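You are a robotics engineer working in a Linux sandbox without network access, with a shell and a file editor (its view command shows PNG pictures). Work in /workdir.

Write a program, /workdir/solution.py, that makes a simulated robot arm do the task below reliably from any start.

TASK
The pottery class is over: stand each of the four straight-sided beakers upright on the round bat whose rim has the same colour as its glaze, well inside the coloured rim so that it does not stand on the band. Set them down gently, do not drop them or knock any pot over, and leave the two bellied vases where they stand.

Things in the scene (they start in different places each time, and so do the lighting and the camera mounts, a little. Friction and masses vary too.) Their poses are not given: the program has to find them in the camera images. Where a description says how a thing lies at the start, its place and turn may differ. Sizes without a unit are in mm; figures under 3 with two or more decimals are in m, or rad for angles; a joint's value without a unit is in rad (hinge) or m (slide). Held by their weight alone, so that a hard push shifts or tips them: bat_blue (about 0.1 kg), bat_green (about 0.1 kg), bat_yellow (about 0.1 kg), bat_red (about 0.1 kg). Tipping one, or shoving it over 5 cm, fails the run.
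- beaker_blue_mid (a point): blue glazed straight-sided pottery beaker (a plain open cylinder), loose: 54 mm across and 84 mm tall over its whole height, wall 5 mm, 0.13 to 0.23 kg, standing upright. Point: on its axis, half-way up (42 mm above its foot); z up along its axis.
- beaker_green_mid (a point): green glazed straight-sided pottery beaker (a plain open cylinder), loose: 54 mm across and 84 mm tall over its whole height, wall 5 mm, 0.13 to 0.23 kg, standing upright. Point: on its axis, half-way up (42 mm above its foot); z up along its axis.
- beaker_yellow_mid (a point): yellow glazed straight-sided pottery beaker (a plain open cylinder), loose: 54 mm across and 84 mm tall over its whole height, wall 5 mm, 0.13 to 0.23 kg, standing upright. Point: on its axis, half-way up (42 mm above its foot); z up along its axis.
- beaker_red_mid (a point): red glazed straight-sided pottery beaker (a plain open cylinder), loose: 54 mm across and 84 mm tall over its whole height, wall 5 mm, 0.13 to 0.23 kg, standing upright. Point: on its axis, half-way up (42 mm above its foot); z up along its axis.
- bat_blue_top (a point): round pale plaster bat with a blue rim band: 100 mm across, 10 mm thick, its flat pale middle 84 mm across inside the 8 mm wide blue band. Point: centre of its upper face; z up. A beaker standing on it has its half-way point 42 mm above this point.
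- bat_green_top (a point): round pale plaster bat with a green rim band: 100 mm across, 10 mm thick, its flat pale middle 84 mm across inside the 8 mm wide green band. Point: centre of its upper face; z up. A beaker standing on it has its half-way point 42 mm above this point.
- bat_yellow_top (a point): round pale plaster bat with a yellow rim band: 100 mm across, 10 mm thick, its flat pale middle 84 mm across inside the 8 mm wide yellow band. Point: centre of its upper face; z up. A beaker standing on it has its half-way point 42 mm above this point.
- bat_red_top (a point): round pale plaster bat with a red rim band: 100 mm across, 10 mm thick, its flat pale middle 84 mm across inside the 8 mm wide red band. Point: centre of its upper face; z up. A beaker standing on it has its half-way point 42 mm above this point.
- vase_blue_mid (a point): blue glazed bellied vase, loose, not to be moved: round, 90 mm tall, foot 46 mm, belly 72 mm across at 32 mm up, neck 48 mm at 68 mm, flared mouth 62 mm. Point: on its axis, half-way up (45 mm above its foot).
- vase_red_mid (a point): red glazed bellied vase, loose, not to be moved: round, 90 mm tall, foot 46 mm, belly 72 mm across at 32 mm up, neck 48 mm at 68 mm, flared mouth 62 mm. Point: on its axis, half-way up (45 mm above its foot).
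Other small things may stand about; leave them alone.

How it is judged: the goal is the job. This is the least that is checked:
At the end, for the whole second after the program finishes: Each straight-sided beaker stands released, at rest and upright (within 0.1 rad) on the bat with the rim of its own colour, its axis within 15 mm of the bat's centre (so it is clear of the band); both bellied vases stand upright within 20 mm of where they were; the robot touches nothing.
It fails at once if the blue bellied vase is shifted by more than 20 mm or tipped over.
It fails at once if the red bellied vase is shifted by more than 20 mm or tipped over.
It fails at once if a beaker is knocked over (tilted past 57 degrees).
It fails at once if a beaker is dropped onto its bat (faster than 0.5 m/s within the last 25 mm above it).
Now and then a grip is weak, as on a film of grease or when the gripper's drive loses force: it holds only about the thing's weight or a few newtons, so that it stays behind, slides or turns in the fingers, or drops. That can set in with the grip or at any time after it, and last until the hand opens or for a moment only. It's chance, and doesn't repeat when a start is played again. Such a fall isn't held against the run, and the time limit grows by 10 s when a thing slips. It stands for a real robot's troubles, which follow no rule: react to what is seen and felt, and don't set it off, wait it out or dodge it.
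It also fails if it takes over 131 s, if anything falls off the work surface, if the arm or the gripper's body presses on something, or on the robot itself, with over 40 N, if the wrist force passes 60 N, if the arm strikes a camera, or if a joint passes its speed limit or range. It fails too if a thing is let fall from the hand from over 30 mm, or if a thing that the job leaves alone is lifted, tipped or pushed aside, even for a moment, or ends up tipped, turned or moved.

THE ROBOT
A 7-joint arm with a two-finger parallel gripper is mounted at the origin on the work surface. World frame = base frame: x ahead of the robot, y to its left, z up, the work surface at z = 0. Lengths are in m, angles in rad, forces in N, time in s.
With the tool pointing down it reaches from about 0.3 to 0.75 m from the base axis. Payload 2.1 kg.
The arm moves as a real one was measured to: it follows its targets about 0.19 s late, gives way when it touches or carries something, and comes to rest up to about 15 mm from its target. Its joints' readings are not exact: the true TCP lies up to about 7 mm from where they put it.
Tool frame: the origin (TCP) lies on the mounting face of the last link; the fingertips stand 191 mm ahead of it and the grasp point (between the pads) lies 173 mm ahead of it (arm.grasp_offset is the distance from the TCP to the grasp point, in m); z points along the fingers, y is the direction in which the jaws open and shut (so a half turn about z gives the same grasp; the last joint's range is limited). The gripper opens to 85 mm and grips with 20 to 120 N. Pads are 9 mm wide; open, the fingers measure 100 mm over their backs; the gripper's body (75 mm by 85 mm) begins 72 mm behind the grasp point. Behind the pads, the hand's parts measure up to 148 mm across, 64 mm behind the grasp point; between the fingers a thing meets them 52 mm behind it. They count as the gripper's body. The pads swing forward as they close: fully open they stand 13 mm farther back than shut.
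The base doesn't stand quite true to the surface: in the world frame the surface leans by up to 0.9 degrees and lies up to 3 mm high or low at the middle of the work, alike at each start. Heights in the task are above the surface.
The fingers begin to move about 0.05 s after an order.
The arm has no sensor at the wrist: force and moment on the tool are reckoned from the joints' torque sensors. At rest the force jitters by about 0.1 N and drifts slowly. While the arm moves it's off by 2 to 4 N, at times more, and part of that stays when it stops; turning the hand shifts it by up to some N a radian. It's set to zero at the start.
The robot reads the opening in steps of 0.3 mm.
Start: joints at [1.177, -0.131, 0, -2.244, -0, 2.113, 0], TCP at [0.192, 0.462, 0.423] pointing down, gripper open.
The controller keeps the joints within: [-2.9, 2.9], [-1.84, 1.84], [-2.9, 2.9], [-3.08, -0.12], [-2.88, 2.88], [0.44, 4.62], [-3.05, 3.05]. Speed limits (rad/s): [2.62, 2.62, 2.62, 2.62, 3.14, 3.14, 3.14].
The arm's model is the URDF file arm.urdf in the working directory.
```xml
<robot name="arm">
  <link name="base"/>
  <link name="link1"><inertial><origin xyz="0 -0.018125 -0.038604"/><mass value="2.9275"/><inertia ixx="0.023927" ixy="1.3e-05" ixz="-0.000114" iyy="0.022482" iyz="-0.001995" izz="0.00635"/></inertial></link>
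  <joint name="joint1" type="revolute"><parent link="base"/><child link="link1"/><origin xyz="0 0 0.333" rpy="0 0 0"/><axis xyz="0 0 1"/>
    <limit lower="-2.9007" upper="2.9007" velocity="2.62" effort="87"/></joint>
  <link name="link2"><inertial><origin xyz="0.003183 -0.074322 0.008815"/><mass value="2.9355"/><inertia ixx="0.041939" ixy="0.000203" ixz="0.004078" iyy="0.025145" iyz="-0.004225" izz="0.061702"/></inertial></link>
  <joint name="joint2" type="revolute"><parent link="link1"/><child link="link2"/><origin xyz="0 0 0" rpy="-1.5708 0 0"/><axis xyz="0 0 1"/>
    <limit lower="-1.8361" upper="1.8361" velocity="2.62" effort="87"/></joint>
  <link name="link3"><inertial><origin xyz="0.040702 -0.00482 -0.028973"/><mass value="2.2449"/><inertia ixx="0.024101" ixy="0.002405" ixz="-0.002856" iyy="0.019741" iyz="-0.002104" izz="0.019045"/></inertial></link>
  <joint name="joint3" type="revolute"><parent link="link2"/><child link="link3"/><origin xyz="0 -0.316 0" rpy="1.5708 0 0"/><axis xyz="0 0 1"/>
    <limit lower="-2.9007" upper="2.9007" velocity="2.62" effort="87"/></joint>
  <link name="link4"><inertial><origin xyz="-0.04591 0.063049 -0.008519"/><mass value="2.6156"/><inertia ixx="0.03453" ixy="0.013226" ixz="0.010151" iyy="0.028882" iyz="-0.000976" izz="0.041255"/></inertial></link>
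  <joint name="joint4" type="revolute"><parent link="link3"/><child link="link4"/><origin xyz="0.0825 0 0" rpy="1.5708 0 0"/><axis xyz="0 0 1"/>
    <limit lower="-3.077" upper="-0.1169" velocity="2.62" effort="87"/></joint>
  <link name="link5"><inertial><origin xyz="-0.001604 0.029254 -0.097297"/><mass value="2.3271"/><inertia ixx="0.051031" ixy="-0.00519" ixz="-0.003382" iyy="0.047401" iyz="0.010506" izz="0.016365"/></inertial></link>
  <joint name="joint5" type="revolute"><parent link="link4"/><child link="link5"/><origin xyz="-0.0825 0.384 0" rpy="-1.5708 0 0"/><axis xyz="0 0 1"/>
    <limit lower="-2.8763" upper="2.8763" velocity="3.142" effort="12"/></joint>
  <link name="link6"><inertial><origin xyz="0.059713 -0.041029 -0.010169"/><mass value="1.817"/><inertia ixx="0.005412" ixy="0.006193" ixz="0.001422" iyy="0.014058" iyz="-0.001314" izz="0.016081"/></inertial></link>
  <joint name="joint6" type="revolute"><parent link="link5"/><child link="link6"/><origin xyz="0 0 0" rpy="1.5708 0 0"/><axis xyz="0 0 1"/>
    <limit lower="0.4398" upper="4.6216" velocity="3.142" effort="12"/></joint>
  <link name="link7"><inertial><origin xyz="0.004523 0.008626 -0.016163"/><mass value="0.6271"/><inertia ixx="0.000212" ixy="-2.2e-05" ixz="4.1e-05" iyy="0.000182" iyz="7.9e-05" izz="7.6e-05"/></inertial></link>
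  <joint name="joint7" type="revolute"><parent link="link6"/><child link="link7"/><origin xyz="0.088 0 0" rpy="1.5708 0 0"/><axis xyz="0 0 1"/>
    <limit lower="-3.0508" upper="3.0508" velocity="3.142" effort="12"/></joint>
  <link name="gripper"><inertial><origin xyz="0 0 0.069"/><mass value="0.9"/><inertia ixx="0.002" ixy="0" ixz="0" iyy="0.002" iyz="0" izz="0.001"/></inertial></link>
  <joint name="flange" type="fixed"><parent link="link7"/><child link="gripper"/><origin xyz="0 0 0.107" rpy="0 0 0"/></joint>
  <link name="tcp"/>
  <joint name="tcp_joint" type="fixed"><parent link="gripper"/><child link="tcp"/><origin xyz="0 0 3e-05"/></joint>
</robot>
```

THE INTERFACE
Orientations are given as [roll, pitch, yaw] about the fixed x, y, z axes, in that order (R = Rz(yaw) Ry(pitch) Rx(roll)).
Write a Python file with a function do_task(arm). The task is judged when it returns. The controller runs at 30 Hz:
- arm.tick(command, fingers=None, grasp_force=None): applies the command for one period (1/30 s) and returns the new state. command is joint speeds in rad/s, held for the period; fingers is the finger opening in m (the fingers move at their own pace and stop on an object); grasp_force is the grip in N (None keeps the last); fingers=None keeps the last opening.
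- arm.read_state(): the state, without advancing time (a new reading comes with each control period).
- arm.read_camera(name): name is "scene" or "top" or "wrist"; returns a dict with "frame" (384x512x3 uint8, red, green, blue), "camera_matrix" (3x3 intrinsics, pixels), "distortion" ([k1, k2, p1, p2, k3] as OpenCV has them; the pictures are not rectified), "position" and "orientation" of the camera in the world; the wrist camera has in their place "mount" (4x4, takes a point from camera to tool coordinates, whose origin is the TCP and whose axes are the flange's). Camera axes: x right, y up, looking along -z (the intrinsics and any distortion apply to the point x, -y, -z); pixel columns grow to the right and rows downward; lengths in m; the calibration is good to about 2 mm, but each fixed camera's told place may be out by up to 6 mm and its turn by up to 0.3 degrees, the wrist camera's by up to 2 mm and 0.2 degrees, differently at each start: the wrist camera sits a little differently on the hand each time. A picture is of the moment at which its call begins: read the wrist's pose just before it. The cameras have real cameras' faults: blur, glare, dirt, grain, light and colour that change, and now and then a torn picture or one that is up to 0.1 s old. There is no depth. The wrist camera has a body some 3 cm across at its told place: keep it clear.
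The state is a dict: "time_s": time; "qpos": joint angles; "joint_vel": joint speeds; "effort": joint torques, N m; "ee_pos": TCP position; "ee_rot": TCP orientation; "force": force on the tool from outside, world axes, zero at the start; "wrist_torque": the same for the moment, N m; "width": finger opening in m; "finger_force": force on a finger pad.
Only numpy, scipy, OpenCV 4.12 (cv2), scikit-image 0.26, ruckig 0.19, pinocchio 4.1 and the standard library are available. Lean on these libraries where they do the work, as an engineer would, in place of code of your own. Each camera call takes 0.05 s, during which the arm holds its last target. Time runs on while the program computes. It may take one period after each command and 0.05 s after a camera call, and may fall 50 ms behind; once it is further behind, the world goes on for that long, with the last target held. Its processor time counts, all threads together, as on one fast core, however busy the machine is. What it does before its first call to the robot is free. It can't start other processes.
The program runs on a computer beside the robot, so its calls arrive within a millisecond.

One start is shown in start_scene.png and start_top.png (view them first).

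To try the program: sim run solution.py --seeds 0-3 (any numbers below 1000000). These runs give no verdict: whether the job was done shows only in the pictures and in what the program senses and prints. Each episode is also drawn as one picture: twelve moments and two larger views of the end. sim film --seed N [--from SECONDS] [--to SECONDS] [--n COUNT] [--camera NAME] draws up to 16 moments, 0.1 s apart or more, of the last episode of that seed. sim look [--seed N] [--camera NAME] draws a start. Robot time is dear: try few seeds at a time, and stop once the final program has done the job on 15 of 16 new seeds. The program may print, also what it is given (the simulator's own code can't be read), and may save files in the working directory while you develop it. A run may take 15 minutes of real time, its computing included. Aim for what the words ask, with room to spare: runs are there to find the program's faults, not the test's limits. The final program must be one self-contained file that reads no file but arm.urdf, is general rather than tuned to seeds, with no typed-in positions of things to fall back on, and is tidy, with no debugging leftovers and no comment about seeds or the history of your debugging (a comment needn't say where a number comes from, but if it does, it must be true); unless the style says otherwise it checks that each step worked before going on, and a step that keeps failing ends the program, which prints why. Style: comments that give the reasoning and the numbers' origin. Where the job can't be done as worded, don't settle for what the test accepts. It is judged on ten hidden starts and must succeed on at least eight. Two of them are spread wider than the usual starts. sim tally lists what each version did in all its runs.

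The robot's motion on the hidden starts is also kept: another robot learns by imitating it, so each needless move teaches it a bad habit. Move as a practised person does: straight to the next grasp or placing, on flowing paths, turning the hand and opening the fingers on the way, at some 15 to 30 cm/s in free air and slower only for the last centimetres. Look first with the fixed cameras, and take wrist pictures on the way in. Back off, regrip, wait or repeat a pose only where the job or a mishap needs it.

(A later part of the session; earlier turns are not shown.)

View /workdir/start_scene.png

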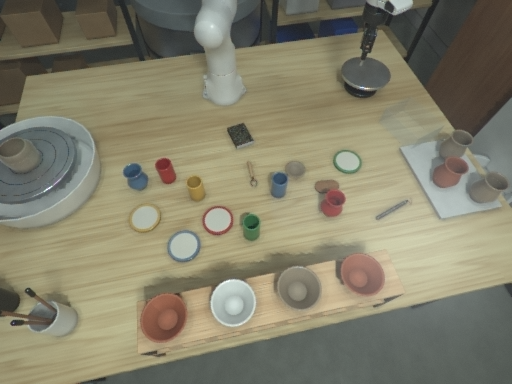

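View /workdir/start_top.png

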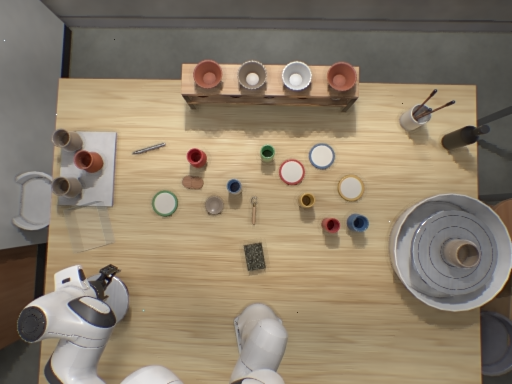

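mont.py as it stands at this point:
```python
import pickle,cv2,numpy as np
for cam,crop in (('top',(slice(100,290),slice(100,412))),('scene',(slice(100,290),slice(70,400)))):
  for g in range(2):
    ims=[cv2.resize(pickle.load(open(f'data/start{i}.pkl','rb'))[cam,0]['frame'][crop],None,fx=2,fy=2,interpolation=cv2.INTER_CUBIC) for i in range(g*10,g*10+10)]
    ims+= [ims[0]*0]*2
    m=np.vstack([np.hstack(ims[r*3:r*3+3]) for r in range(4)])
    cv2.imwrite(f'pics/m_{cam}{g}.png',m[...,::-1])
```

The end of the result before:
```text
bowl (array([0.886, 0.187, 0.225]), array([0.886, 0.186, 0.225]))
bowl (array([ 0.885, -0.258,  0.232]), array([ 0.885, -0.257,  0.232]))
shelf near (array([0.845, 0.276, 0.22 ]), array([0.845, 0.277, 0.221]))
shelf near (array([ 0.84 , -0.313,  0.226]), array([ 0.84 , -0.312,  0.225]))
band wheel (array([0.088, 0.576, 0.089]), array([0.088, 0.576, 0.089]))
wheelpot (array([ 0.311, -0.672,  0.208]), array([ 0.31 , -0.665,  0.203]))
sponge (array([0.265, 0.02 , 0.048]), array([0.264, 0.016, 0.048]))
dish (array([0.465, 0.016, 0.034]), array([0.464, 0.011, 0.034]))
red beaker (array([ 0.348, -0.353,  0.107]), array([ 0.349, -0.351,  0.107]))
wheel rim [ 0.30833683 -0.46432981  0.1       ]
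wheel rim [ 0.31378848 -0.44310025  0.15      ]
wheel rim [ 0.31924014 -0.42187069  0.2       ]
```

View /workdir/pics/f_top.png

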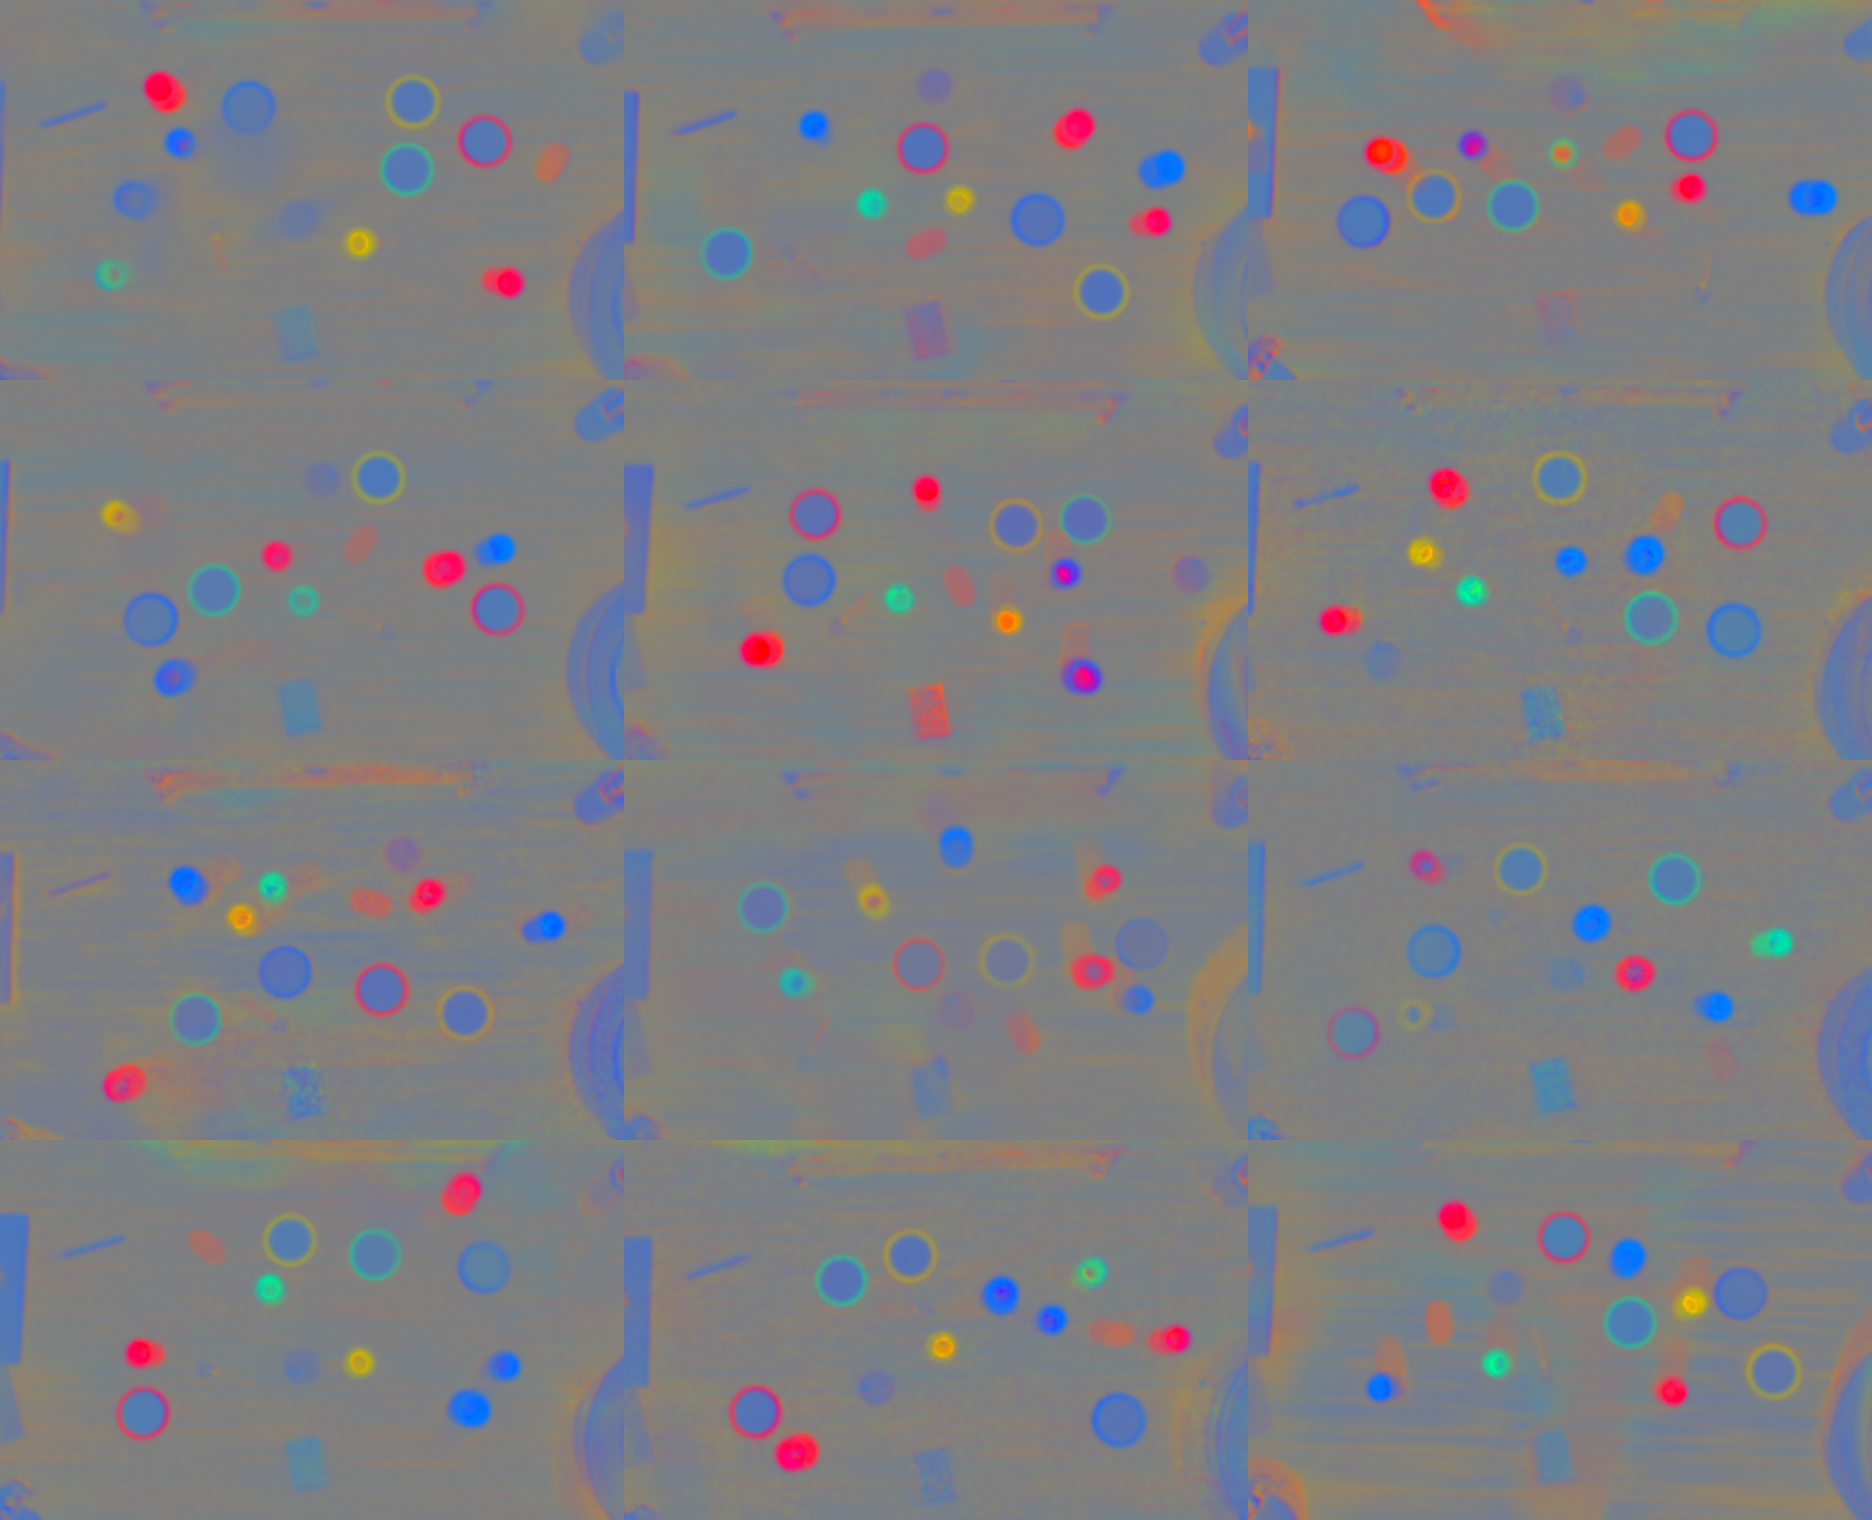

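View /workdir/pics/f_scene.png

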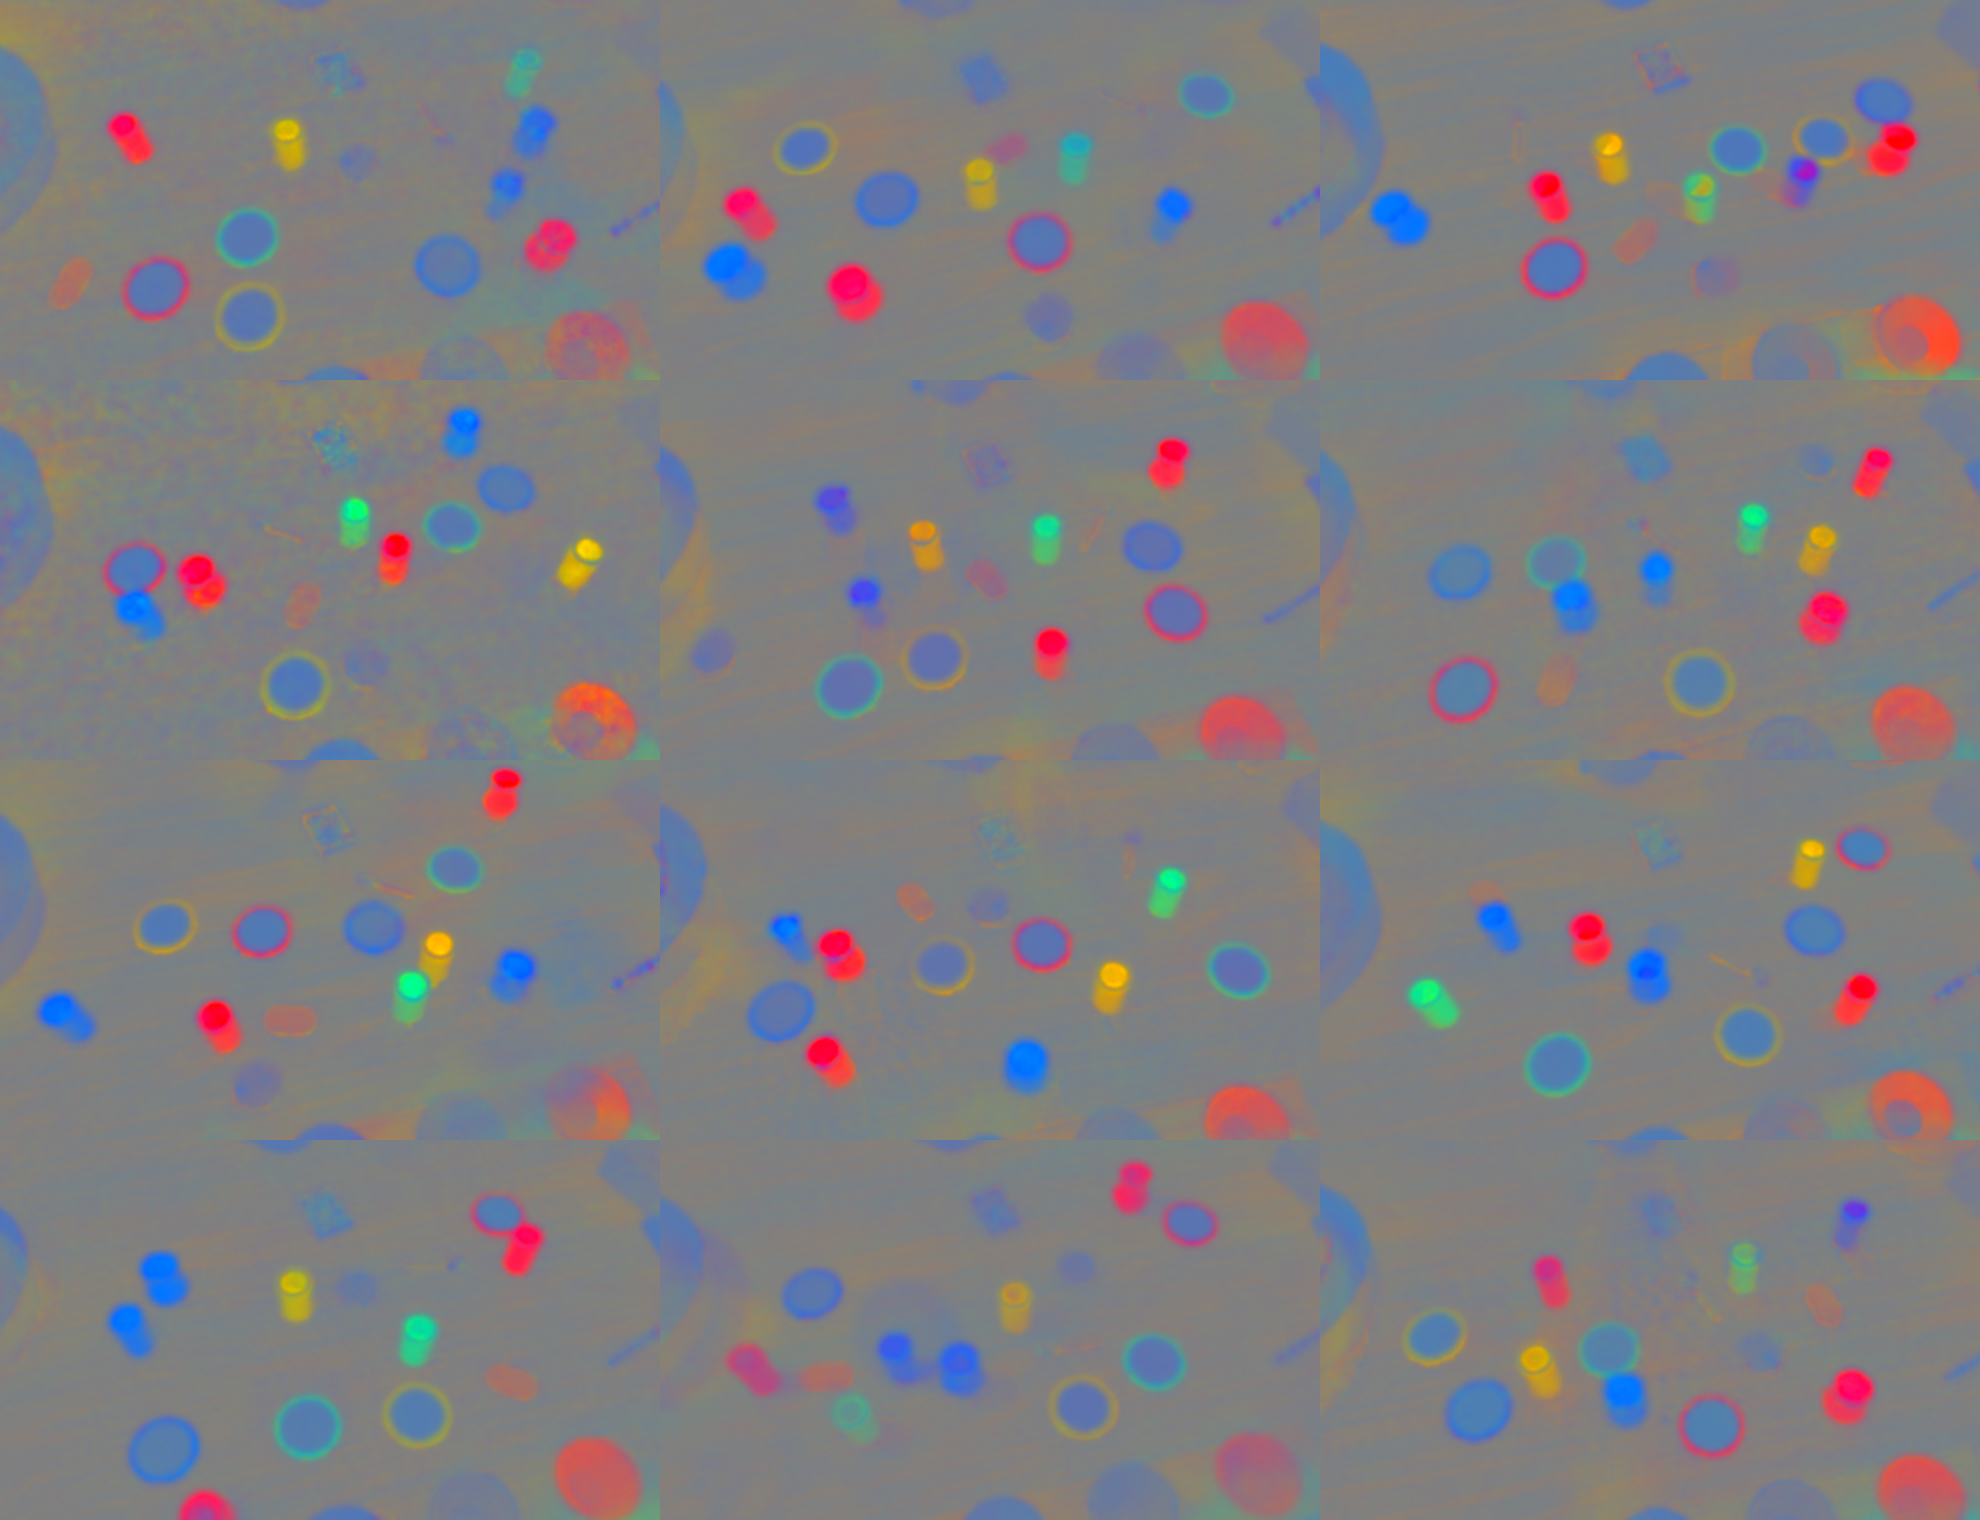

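```bash
cd /workdir; cat > vis.py <<'E'
import cv2
import numpy as np
from scipy.optimize import linear_sum_assignment
from scipy.spatial.transform import Rotation

cv2.setNumThreads(1)

COLOURS = ("blue", "green", "yellow", "red")
BEAKER_R, BEAKER_H, WALL = 0.027, 0.084, 0.005
BAT_R, BAT_PALE_R, BAT_H = 0.050, 0.042, 0.010
PROFILES = {"beaker": ((0.0, BEAKER_R), (BEAKER_H, BEAKER_R)),
            "vase": ((0.0, 0.023), (0.016, 0.032), (0.032, 0.036), (0.050, 0.031), (0.068, 0.024), (0.090, 0.031))}
HUES = {"blue": (-140, 45), "green": (150, 50), "yellow": (55, 40), "red": (-10, 35)}
CELL = 0.004
GRID_X = np.arange(0.16, 0.86, CELL)
GRID_Y = np.arange(-0.60, 0.60, CELL)


def circle(radius, height, count=48):
    a = np.linspace(0, 2 * np.pi, count, endpoint=False)
    return np.c_[radius * np.cos(a), radius * np.sin(a), np.full(count, height)]


class View:
    _maps = {}

    def __init__(self, shot, frame, rotation, position):
        self.K = shot["camera_matrix"]
        key = self.K.tobytes()
        if key not in self._maps:
            self._maps[key] = cv2.initUndistortRectifyMap(self.K, shot["distortion"], None, self.K, frame.shape[1::-1], cv2.CV_16SC2)
        self.image = cv2.remap(frame, *self._maps[key], cv2.INTER_LINEAR, borderMode=cv2.BORDER_REPLICATE)
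        self.position = np.asarray(position)
        self.KR = self.K @ np.diag([1.0, -1.0, -1.0]) @ rotation.T

    def project(self, points):
        p = (points - self.position) @ self.KR.T
        return p[..., :2] / p[..., 2:]

    def on_plane(self, layer, height):
        """layer resampled on the table grid (rows x, columns y)"""
        corner = np.array([GRID_X[0], GRID_Y[0], height]) - self.position
        H = self.KR @ np.c_[[0, CELL, 0], [CELL, 0, 0], corner]
        return cv2.warpPerspective(layer, H, (len(GRID_Y), len(GRID_X)), flags=cv2.INTER_LINEAR | cv2.WARP_INVERSE_MAP)


class FixedView(View):
    def __init__(self, shots):
        frames = [s["frame"] for s in shots]
        a, b, c = frames
        frame = np.maximum(np.minimum(a, b), np.minimum(np.maximum(a, b), c))
        shot = shots[-1]
        super().__init__(shot, frame, Rotation.from_euler("xyz", shot["orientation"]).as_matrix(), shot["position"])
        small = cv2.resize(self.image, None, fx=0.25, fy=0.25, interpolation=cv2.INTER_AREA)
        table = cv2.resize(cv2.medianBlur(small, 19), self.image.shape[1::-1])
        ratio = cv2.log(self.image.astype(np.float32) + 12) - cv2.log(table.astype(np.float32) + 12)
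        r, g, b = cv2.split(cv2.GaussianBlur(ratio, (0, 0), 0.6))
        self.chroma = cv2.merge([r - (g + b) / 2, (g - b) * 0.866])
        self.red, self.blue = r, b
        size, hue = cv2.cartToPolar(*cv2.split(self.chroma), angleInDegrees=True)
        self.glaze = {}
        dark = np.clip(-np.minimum(np.minimum(r, g), b) / 0.45 - 0.2, 0, 1)
        strength = np.clip(size / 0.3 - 0.2, 0, 1) * dark
        for colour, (centre, span) in HUES.items():
            off = np.abs((hue - centre + 180) % 360 - 180)
            self.glaze[colour] = strength * np.clip(2.5 * (1.2 - off / span), 0, 1)
        self.paleness = cv2.log(self.image.min(2).astype(np.float32) + 12)


def ring(inner, outer):
    n = int(outer / CELL) + 1
    d = np.hypot(*np.mgrid[-n:n + 1, -n:n + 1]) * CELL
    k = np.clip((outer - d) / CELL + 0.5, 0, 1) * np.clip((d - inner) / CELL + 0.5, 0, 1)
    return (k / k.sum()).astype(np.float32)


def ring_mean(layer, inner, outer):
    return cv2.filter2D(layer, -1, ring(inner, outer))


def peaks(score, count, apart):
    score = score.copy()
    out = []
    for _ in range(count):
        i, j = np.unravel_index(score.argmax(), score.shape)
        out.append((np.array([GRID_X[i], GRID_Y[j]]), float(score[i, j])))
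        cv2.circle(score, (int(j), int(i)), int(apart / CELL), -9.0, -1)
    return out


def reachable():
    r = np.hypot(GRID_X[:, None], GRID_Y)
    return ((r > 0.24) & (r < 0.82)).astype(np.float32)


def find_bats(views):
    maps = []
    for v in views:
        flat = v.on_plane(v.paleness, BAT_H)
        middle = ring_mean(flat, -1, 0.036)
        spread = np.sqrt(np.maximum(ring_mean(flat * flat, -1, 0.034) - ring_mean(flat, -1, 0.034) ** 2, 0))
        band = ring_mean(flat, 0.043, 0.049)
        table = ring_mean(flat, 0.054, 0.062)
        maps.append(np.clip(np.minimum(middle - band, 2 * (table - band) + 0.05) - spread, 0, None))
    slack = np.ones((5, 5), np.uint8)
    both = np.sqrt(cv2.dilate(maps[0], slack) * cv2.dilate(maps[1], slack)) + 0.1 * (maps[0] + maps[1])
    found = peaks(both * reachable(), 6, 0.07)
    print('  bats', [round(s, 2) for _, s in found])
    found = found[:4]
    places, chroma = [], []
    for xy, _ in found:
        near = (np.hypot(GRID_X[:, None] - xy[0], GRID_Y - xy[1]) < 0.016)
        each = [peaks(m * near, 1, 0)[0][0] for m in maps]
        places.append(np.mean(each, 0))
        band = []
        for v, p in zip(views, each):
            uv = v.project(circle(0.047, BAT_H) + [*p, 0]).astype(np.float32)
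            band.append(cv2.remap(v.chroma, uv[None], None, cv2.INTER_LINEAR)[0])
        chroma.append(np.median(np.vstack(band), 0))
    hue = np.degrees([np.arctan2(c[1], c[0]) for c in chroma])
    cost = np.abs((hue - np.array([[HUES[c][0]] for c in COLOURS]) + 180) % 360 - 180)
    order = linear_sum_assignment(cost ** 2)[1]
    print('  hue', hue[order].round())
    return {c: places[i] for c, i in zip(COLOURS, order)}


def match_pot(view, colour, kind, xy):
    """(correlation, place)"""
    foot = np.array([*xy, 0.0])
    rings = [view.project(circle(r, z, 24) + foot) for z, r in PROFILES[kind]]
    mid = view.project(foot + [0, 0, BEAKER_H / 2])
    half, search, fine = 21, 5, 4
    corner = np.round(mid) - half
    canvas = np.zeros(((2 * half + 1) * fine,) * 2, np.uint8)
    for a, b in zip(rings, rings[1:]):
        hull = cv2.convexHull(np.round(((np.vstack([a, b]) - corner + 0.5) * fine - 0.5) * 16).astype(np.int32))
        cv2.fillConvexPoly(canvas, hull, 255, shift=4)
    template = cv2.GaussianBlur(cv2.resize(canvas, (2 * half + 1,) * 2, interpolation=cv2.INTER_AREA).astype(np.float32) / 255, (0, 0), 0.6)
    patch = cv2.getRectSubPix(view.glaze[colour], (2 * (half + search) + 1,) * 2, tuple(np.round(mid)))
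    mask = cv2.dilate((template > 0.5).astype(np.uint8), cv2.getStructuringElement(cv2.MORPH_ELLIPSE, (11, 11))).astype(np.float32)
    score = np.nan_to_num(cv2.matchTemplate(patch, template, cv2.TM_CCOEFF_NORMED, mask=mask), posinf=0, neginf=0)
    score = cv2.resize(score, None, fx=5, fy=5, interpolation=cv2.INTER_CUBIC)
    _, best, _, at = cv2.minMaxLoc(score)
    shift = (np.array(at) + 0.5) / 5 - 0.5 - search
    ray = np.linalg.solve(view.KR, [*(mid + shift), 1.0])
    return best, (view.position + ray * (BEAKER_H / 2 - view.position[2]) / ray[2])[:2]


def find_pots(views, colour):
    maps = []
    for v in views:
        levels = [ring_mean(v.on_plane(v.glaze[colour], z), -1, 0.022) for z in (0.012, 0.042, 0.075)]
        maps.append(np.cbrt(np.clip(np.prod(levels, 0), 0, None)))
    both = (np.sqrt(maps[0] * maps[1]) + 0.15 * (maps[0] + maps[1])) * reachable()
    kinds = ("beaker", "vase") if colour in ("blue", "red") else ("beaker",)
    cands = peaks(both, 4, 0.06)
    fits = [[[match_pot(v, colour, kind, xy) for v in views] for xy, _ in cands] for kind in kinds]
    score = np.array([[np.mean([s for s, _ in f]) for f in row] for row in fits])
    order = linear_sum_assignment(-(score + 0.3 * np.array([s for _, s in cands])))[1]
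    print('  ', colour, np.round([s for _, s in cands], 2), score.round(2).tolist(), [(1000*(fits[k][i][0][1]-fits[k][i][1][1])).round().tolist() for k, i in enumerate(order)])
    return {kind: np.mean([p for _, p in fits[k][i]], 0) for k, (kind, i) in enumerate(zip(kinds, order))}
E
cat > tv.py <<'E'
from vis import *
import pickle,time,sys
ims=[]
for i in range(20):
    d=pickle.load(open(f'data/start{i}.pkl','rb')); print(i)
    t=time.process_time()
    vs=[FixedView([d[c,k] for k in range(3)]) for c in ('top','scene')]
    bats=find_bats(vs); pots={c:find_pots(vs,c) for c in COLOURS}
    print('  t',round(time.process_time()-t,2))
    v=vs[1]; im=cv2.resize(v.image,None,fx=2,fy=2)
    col=dict(blue=(0,0,255),green=(0,255,0),yellow=(255,255,0),red=(255,0,0))
    def dr(P,c): cv2.polylines(im,[np.round(v.project(P)*2+.5).astype(np.int32)],True,c)
    for c in COLOURS:
        dr(circle(.055,.01)+[*bats[c],0],col[c])
        for k,p in pots[c].items():
            z,r=PROFILES[k][-1]; dr(circle(r,z)+[*p,0],col[c] if k=='beaker' else (255,255,255))
    ims.append(im[220:620,160:780])
cv2.imwrite('pics/det.png',np.vstack([np.hstack(ims[r*4:r*4+4]) for r in range(5)])[...,::-1])
E
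python3 tv.py
```

View /workdir/pics/det.png

```text
0
  bats [0.57, 0.3, 0.17, 0.11, 0.11, 0.09]
  hue [168.  60.   6. -20.]
   blue [0.82 0.68 0.26 0.21] [[0.78, 0.89, 0.58, 0.26], [0.65, 0.82, 0.6, 0.23]] [[21.0, 1.0], [14.0, -3.0]]
   green [0.5  0.18 0.11 0.11] [[0.74, 0.23, 0.17, 0.19]] [[13.0, 4.0]]
   yellow [1.2  0.19 0.06 0.05] [[0.87, 0.5, 0.17, 0.29]] [[13.0, -2.0]]
   red [1.27 1.26 0.47 0.26] [[0.97, 0.93, 0.59, 0.21], [0.84, 0.95, 0.6, 0.17]] [[17.0, 2.0], [9.0, -1.0]]
  t 0.24
1
  bats [0.57, 0.37, 0.26, 0.11, 0.08, 0.06]
  hue [-140.  176.   19.  -22.]
   blue [1.29 1.11 0.41 0.35] [[0.96, 0.82, 0.54, 0.76], [0.93, 0.69, 0.45, 0.69]] [[-1.0, 11.0], [-5.0, 6.0]]
   green [1.08 0.12 0.12 0.01] [[0.88, 0.26, 0.19, 0.16]] [[-5.0, 10.0]]
   yellow [1.11 0.05 0.03 0.01] [[0.83, 0.18, 0.12, 0.28]] [[-5.0, 8.0]]
   red [1.3  1.27 0.15 0.15] [[0.91, 0.93, 0.19, 0.21], [0.98, 0.79, 0.17, 0.16]] [[-3.0, 7.0], [-6.0, 8.0]]
  t 0.23
2
  bats [0.71, 0.19, 0.11, 0.08, 0.08, 0.07]
  hue [-126.  165.   55.  -20.]
   blue [1.3  0.33 0.27 0.19] [[0.95, 0.53, 0.5, 0.26], [0.97, 0.45, 0.46, 0.25]] [[4.0, 0.0], [1.0, -8.0]]
   green [0.23 0.08 0.07 0.03] [[0.57, 0.19, 0.2, 0.13]] [[3.0, -3.0]]
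   yellow [1.18 0.46 0.17 0.15] [[0.86, 0.53, 0.36, 0.6]] [[-3.0, -7.0]]
   red [1.3  1.28 0.31 0.27] [[0.88, 0.97, 0.25, 0.2], [0.96, 0.82, 0.23, 0.17]] [[1.0, -6.0], [-3.0, -2.0]]
  t 0.22
3
  bats [0.81, 0.57, 0.28, 0.22, 0.1, 0.09]
  hue [-143.  167.   45.  -18.]
   blue [1.29 1.07 0.28 0.24] [[0.95, 0.88, 0.54, 0.58], [0.96, 0.74, 0.48, 0.62]] [[14.0, -8.0], [10.0, -7.0]]
   green [1.17 0.18 0.12 0.05] [[0.93, 0.28, 0.22, 0.14]] [[10.0, -9.0]]
   yellow [1.12 0.36 0.16 0.15] [[0.85, 0.57, 0.25, 0.28]] [[6.0, -2.0]]
   red [1.3  1.19 0.48 0.25] [[0.89, 0.92, 0.63, 0.22], [0.98, 0.8, 0.63, 0.18]] [[7.0, -1.0], [6.0, -2.0]]
  t 0.21
4
  bats [0.49, 0.41, 0.22, 0.21, 0.12, 0.09]
  hue [-139.  170.   70.  -25.]
   blue [1.23 1.19 0.36 0.32] [[0.94, 0.96, 0.53, 0.38], [0.8, 0.92, 0.62, 0.4]] [[2.0, -0.0], [5.0, 4.0]]
   green [0.88 0.15 0.13 0.12] [[0.88, 0.65, 0.24, 0.24]] [[3.0, 1.0]]
   yellow [1.02 0.05 0.02 0.02] [[0.84, 0.16, 0.14, 0.18]] [[-1.0, 5.0]]
   red [1.3  1.29 0.23 0.21] [[0.9, 0.97, 0.16, 0.76], [0.98, 0.8, 0.1, 0.66]] [[3.0, 2.0], [1.0, 3.0]]
  t 0.21
5
  bats [0.72, 0.39, 0.37, 0.36, 0.13, 0.1]
  hue [-136.  171.   41.  -20.]
   blue [0.57 0.56 0.27 0.23] [[0.66, 0.68, 0.59, 0.24], [0.55, 0.67, 0.54, 0.2]] [[10.0, 0.0], [7.0, 1.0]]
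   green [1.12 0.11 0.08 0.05] [[0.91, 0.25, 0.19, 0.18]] [[5.0, 0.0]]
   yellow [1.15 0.21 0.17 0.11] [[0.86, 0.37, 0.39, 0.3]] [[5.0, 2.0]]
   red [1.3  1.27 0.26 0.24] [[0.92, 0.94, 0.21, 0.23], [0.98, 0.77, 0.17, 0.19]] [[2.0, -2.0], [7.0, -3.0]]
  t 0.22
6
  bats [0.66, 0.42, 0.21, 0.11, 0.1, 0.07]
  hue [-144.  169.   11.  -19.]
   blue [1.24 1.03 0.32 0.3 ] [[0.94, 0.8, 0.58, 0.22], [0.95, 0.65, 0.63, 0.2]] [[10.0, -3.0], [1.0, -4.0]]
   green [0.93 0.22 0.18 0.14] [[0.75, 0.63, 0.24, 0.21]] [[6.0, -4.0]]
   yellow [1.21 0.05 0.04 0.03] [[0.9, 0.21, 0.3, 0.17]] [[2.0, -4.0]]
   red [1.29 1.28 0.24 0.22] [[0.93, 0.95, 0.2, 0.22], [0.96, 0.79, 0.16, 0.18]] [[2.0, -4.0], [6.0, -3.0]]
  t 0.21
7
  bats [0.51, 0.11, 0.11, 0.09, 0.08, 0.07]
  hue [-144.   23.   14.  -17.]
   blue [1.27 1.14 0.49 0.22] [[0.95, 0.88, 0.7, 0.61], [0.93, 0.71, 0.75, 0.56]] [[1.0, -5.0], [1.0, -4.0]]
   green [1.16 0.12 0.11 0.11] [[0.88, 0.29, 0.56, 0.25]] [[-0.0, -3.0]]
   yellow [1.18 0.15 0.14 0.09] [[0.83, 0.62, 0.37, 0.31]] [[-5.0, -6.0]]
   red [1.3  1.29 0.26 0.21] [[0.92, 0.97, 0.24, 0.21], [0.97, 0.84, 0.2, 0.17]] [[-3.0, -3.0], [-3.0, -5.0]]
  t 0.21
8
  bats [0.49, 0.22, 0.09, 0.08, 0.08, 0.07]
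  hue [-164.  167.  -11.  -22.]
   blue [1.3  1.27 0.25 0.21] [[0.89, 0.85, 0.25, 0.59], [0.92, 0.7, 0.21, 0.6]] [[-4.0, 5.0], [-4.0, 1.0]]
   green [1.23 0.18 0.11 0.04] [[0.92, 0.24, 0.18, 0.14]] [[-5.0, 3.0]]
   yellow [1.19 0.09 0.08 0.07] [[0.84, 0.52, 0.33, 0.41]] [[-11.0, 5.0]]
   red [1.3  1.3  0.23 0.14] [[0.98, 0.91, 0.25, 0.22], [0.82, 0.97, 0.23, 0.24]] [[-5.0, -0.0], [-5.0, -3.0]]
  t 0.21
9
  bats [0.75, 0.3, 0.24, 0.14, 0.12, 0.11]
  hue [-136.  164.   46.  -16.]
   blue [1.22 1.14 0.3  0.29] [[0.98, 0.91, 0.39, 0.49], [0.9, 0.76, 0.39, 0.47]] [[14.0, -3.0], [12.0, -1.0]]
   green [1.   0.11 0.07 0.03] [[0.86, 0.27, 0.22, 0.29]] [[16.0, -3.0]]
   yellow [1.16 0.09 0.08 0.06] [[0.87, 0.2, 0.36, 0.19]] [[10.0, -3.0]]
   red [1.27 1.25 0.42 0.27] [[0.98, 0.94, 0.61, 0.23], [0.83, 0.96, 0.66, 0.18]] [[11.0, -4.0], [12.0, -2.0]]
  t 0.22
10
  bats [0.73, 0.47, 0.17, 0.09, 0.08, 0.07]
  hue [157.  63.   6. -17.]
   blue [1.29 1.11 0.34 0.23] [[0.92, 0.85, 0.44, 0.24], [0.91, 0.69, 0.45, 0.22]] [[7.0, -8.0], [3.0, -9.0]]
   green [1.13 0.21 0.17 0.06] [[0.88, 0.25, 0.27, 0.17]] [[0.0, -3.0]]
   yellow [1.07 0.06 0.05 0.03] [[0.77, 0.35, 0.16, 0.22]] [[-2.0, -5.0]]
   red [1.3  1.26 0.26 0.22] [[0.92, 0.96, 0.21, 0.19], [0.97, 0.78, 0.18, 0.15]] [[1.0, -7.0], [-3.0, -5.0]]
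  t 0.21
11
  bats [0.57, 0.31, 0.26, 0.09, 0.07, 0.07]
  hue [-76. 174.  58. -12.]
   blue [1.25 0.97 0.13 0.13] [[0.96, 0.72, 0.42, 0.41], [0.91, 0.61, 0.48, 0.34]] [[3.0, 1.0], [2.0, 2.0]]
   green [1.02 0.08 0.07 0.02] [[0.83, 0.23, 0.2, 0.21]] [[-2.0, 6.0]]
   yellow [0.89 0.18 0.09 0.08] [[0.82, 0.47, 0.39, 0.31]] [[0.0, 5.0]]
   red [1.19 1.08 0.23 0.15] [[0.94, 0.86, 0.2, 0.24], [0.79, 0.91, 0.17, 0.2]] [[-1.0, 4.0], [-1.0, 3.0]]
  t 0.21
12
  bats [0.48, 0.42, 0.31, 0.28, 0.12, 0.08]
  hue [-140.  170.   52.  -26.]
   blue [1.28 1.18 0.38 0.31] [[0.95, 0.86, 0.73, 0.26], [0.94, 0.72, 0.71, 0.22]] [[0.0, 0.0], [-4.0, 4.0]]
   green [1.08 0.18 0.1  0.1 ] [[0.9, 0.26, 0.18, 0.13]] [[-4.0, 7.0]]
   yellow [1.08 0.22 0.17 0.12] [[0.86, 0.5, 0.54, 0.36]] [[-8.0, 7.0]]
   red [1.3  1.28 0.45 0.19] [[0.92, 0.94, 0.6, 0.25], [0.98, 0.8, 0.61, 0.21]] [[-0.0, 4.0], [-2.0, 5.0]]
  t 0.21
13
  bats [0.43, 0.36, 0.22, 0.12, 0.09, 0.08]
  hue [-142.  169.   60.  -40.]
   blue [1.3  1.21 0.31 0.3 ] [[0.93, 0.93, 0.58, 0.38], [0.97, 0.79, 0.62, 0.38]] [[11.0, -2.0], [9.0, -1.0]]
   green [1.2  0.18 0.16 0.16] [[0.93, 0.2, 0.56, 0.19]] [[11.0, -3.0]]
   yellow [0.31 0.06 0.04 0.02] [[0.72, 0.19, 0.33, 0.14]] [[3.0, 5.0]]
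   red [1.07 0.79 0.1  0.05] [[0.8, 0.85, 0.28, 0.21], [0.92, 0.72, 0.28, 0.2]] [[5.0, 7.0], [8.0, 1.0]]
  t 0.21
14
  bats [0.78, 0.31, 0.08, 0.08, 0.06, 0.06]
  hue [170. 165. 145. -14.]
   blue [1.3  1.27 0.24 0.15] [[0.94, 0.93, 0.34, 0.44], [0.96, 0.77, 0.28, 0.47]] [[1.0, 1.0], [-2.0, 1.0]]
   green [1.12 0.13 0.09 0.07] [[0.88, 0.2, 0.18, 0.16]] [[3.0, -4.0]]
   yellow [0.83 0.05 0.03 0.02] [[0.79, 0.15, 0.32, 0.23]] [[-2.0, -1.0]]
   red [1.3  1.03 0.2  0.17] [[0.92, 0.89, 0.19, 0.22], [0.99, 0.74, 0.16, 0.18]] [[1.0, -0.0], [-1.0, -1.0]]
  t 0.2
15
  bats [0.28, 0.26, 0.09, 0.07, 0.07, 0.06]
  hue [-139.  172.  -19.  -22.]
   blue [1.3  1.21 0.4  0.24] [[0.94, 0.87, 0.69, 0.46], [0.97, 0.73, 0.73, 0.47]] [[3.0, -3.0], [3.0, -1.0]]
   green [1.24 0.14 0.14 0.11] [[0.92, 0.57, 0.21, 0.16]] [[1.0, 3.0]]
   yellow [1.11 0.04 0.03 0.02] [[0.82, 0.28, 0.28, 0.16]] [[-2.0, 1.0]]
   red [1.29 1.13 0.18 0.17] [[0.96, 0.88, 0.3, 0.67], [0.83, 0.91, 0.25, 0.64]] [[-1.0, 3.0], [6.0, 2.0]]
  t 0.2
16
  bats [0.4, 0.3, 0.09, 0.07, 0.06, 0.06]
  hue [172.  55.  49. -21.]
   blue [1.28 1.13 0.36 0.3 ] [[0.93, 0.89, 0.71, 0.41], [0.94, 0.74, 0.65, 0.37]] [[-5.0, -16.0], [-7.0, -9.0]]
   green [0.46 0.13 0.12 0.06] [[0.74, 0.2, 0.24, 0.14]] [[1.0, -13.0]]
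   yellow [0.9  0.04 0.03 0.03] [[0.8, 0.23, 0.38, 0.18]] [[-8.0, -8.0]]
   red [1.29 0.96 0.2  0.19] [[0.92, 0.91, 0.2, 0.61], [0.96, 0.76, 0.18, 0.59]] [[-5.0, -11.0], [-7.0, -8.0]]
  t 0.2
17
  bats [0.42, 0.27, 0.18, 0.17, 0.08, 0.07]
  hue [-141. -177.   50.  -20.]
   blue [1.3  1.13 0.27 0.22] [[0.94, 0.83, 0.25, 0.21], [0.96, 0.71, 0.22, 0.18]] [[-9.0, 10.0], [-7.0, 5.0]]
   green [1.24 0.08 0.05 0.01] [[0.92, 0.21, 0.18, 0.18]] [[-7.0, 1.0]]
   yellow [1.19 0.07 0.04 0.03] [[0.88, 0.22, 0.15, 0.27]] [[-12.0, 5.0]]
   red [1.3  1.26 0.2  0.12] [[0.91, 0.94, 0.56, 0.2], [0.98, 0.78, 0.58, 0.19]] [[-10.0, 9.0], [-7.0, 5.0]]
  t 0.21
18
  bats [0.84, 0.33, 0.21, 0.19, 0.08, 0.08]
  hue [-137.  171.   59.  -14.]
   blue [1.29 1.01 0.38 0.34] [[0.97, 0.77, 0.59, 0.53], [0.92, 0.65, 0.53, 0.51]] [[-3.0, 1.0], [4.0, -0.0]]
   green [0.8  0.15 0.1  0.04] [[0.79, 0.25, 0.19, 0.17]] [[-1.0, 0.0]]
   yellow [1.16 0.11 0.09 0.08] [[0.86, 0.25, 0.21, 0.15]] [[0.0, -0.0]]
   red [1.29 1.26 0.24 0.21] [[0.93, 0.93, 0.36, 0.18], [0.97, 0.79, 0.39, 0.16]] [[-1.0, -2.0], [-4.0, -0.0]]
  t 0.21
19
  bats [0.71, 0.58, 0.32, 0.13, 0.11, 0.08]
  hue [-139.  162.   45.  -18.]
   blue [1.22 1.2  0.48 0.28] [[0.95, 0.93, 0.43, 0.23], [0.93, 0.79, 0.36, 0.2]] [[9.0, 6.0], [11.0, 3.0]]
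   green [0.51 0.17 0.14 0.12] [[0.69, 0.24, 0.21, 0.2]] [[17.0, 1.0]]
   yellow [1.12 0.13 0.09 0.08] [[0.87, 0.51, 0.28, 0.21]] [[7.0, 4.0]]
   red [1.3  1.26 0.28 0.23] [[0.87, 0.96, 0.69, 0.2], [0.99, 0.83, 0.63, 0.17]] [[13.0, 6.0], [11.0, 3.0]]
  t 0.21
```

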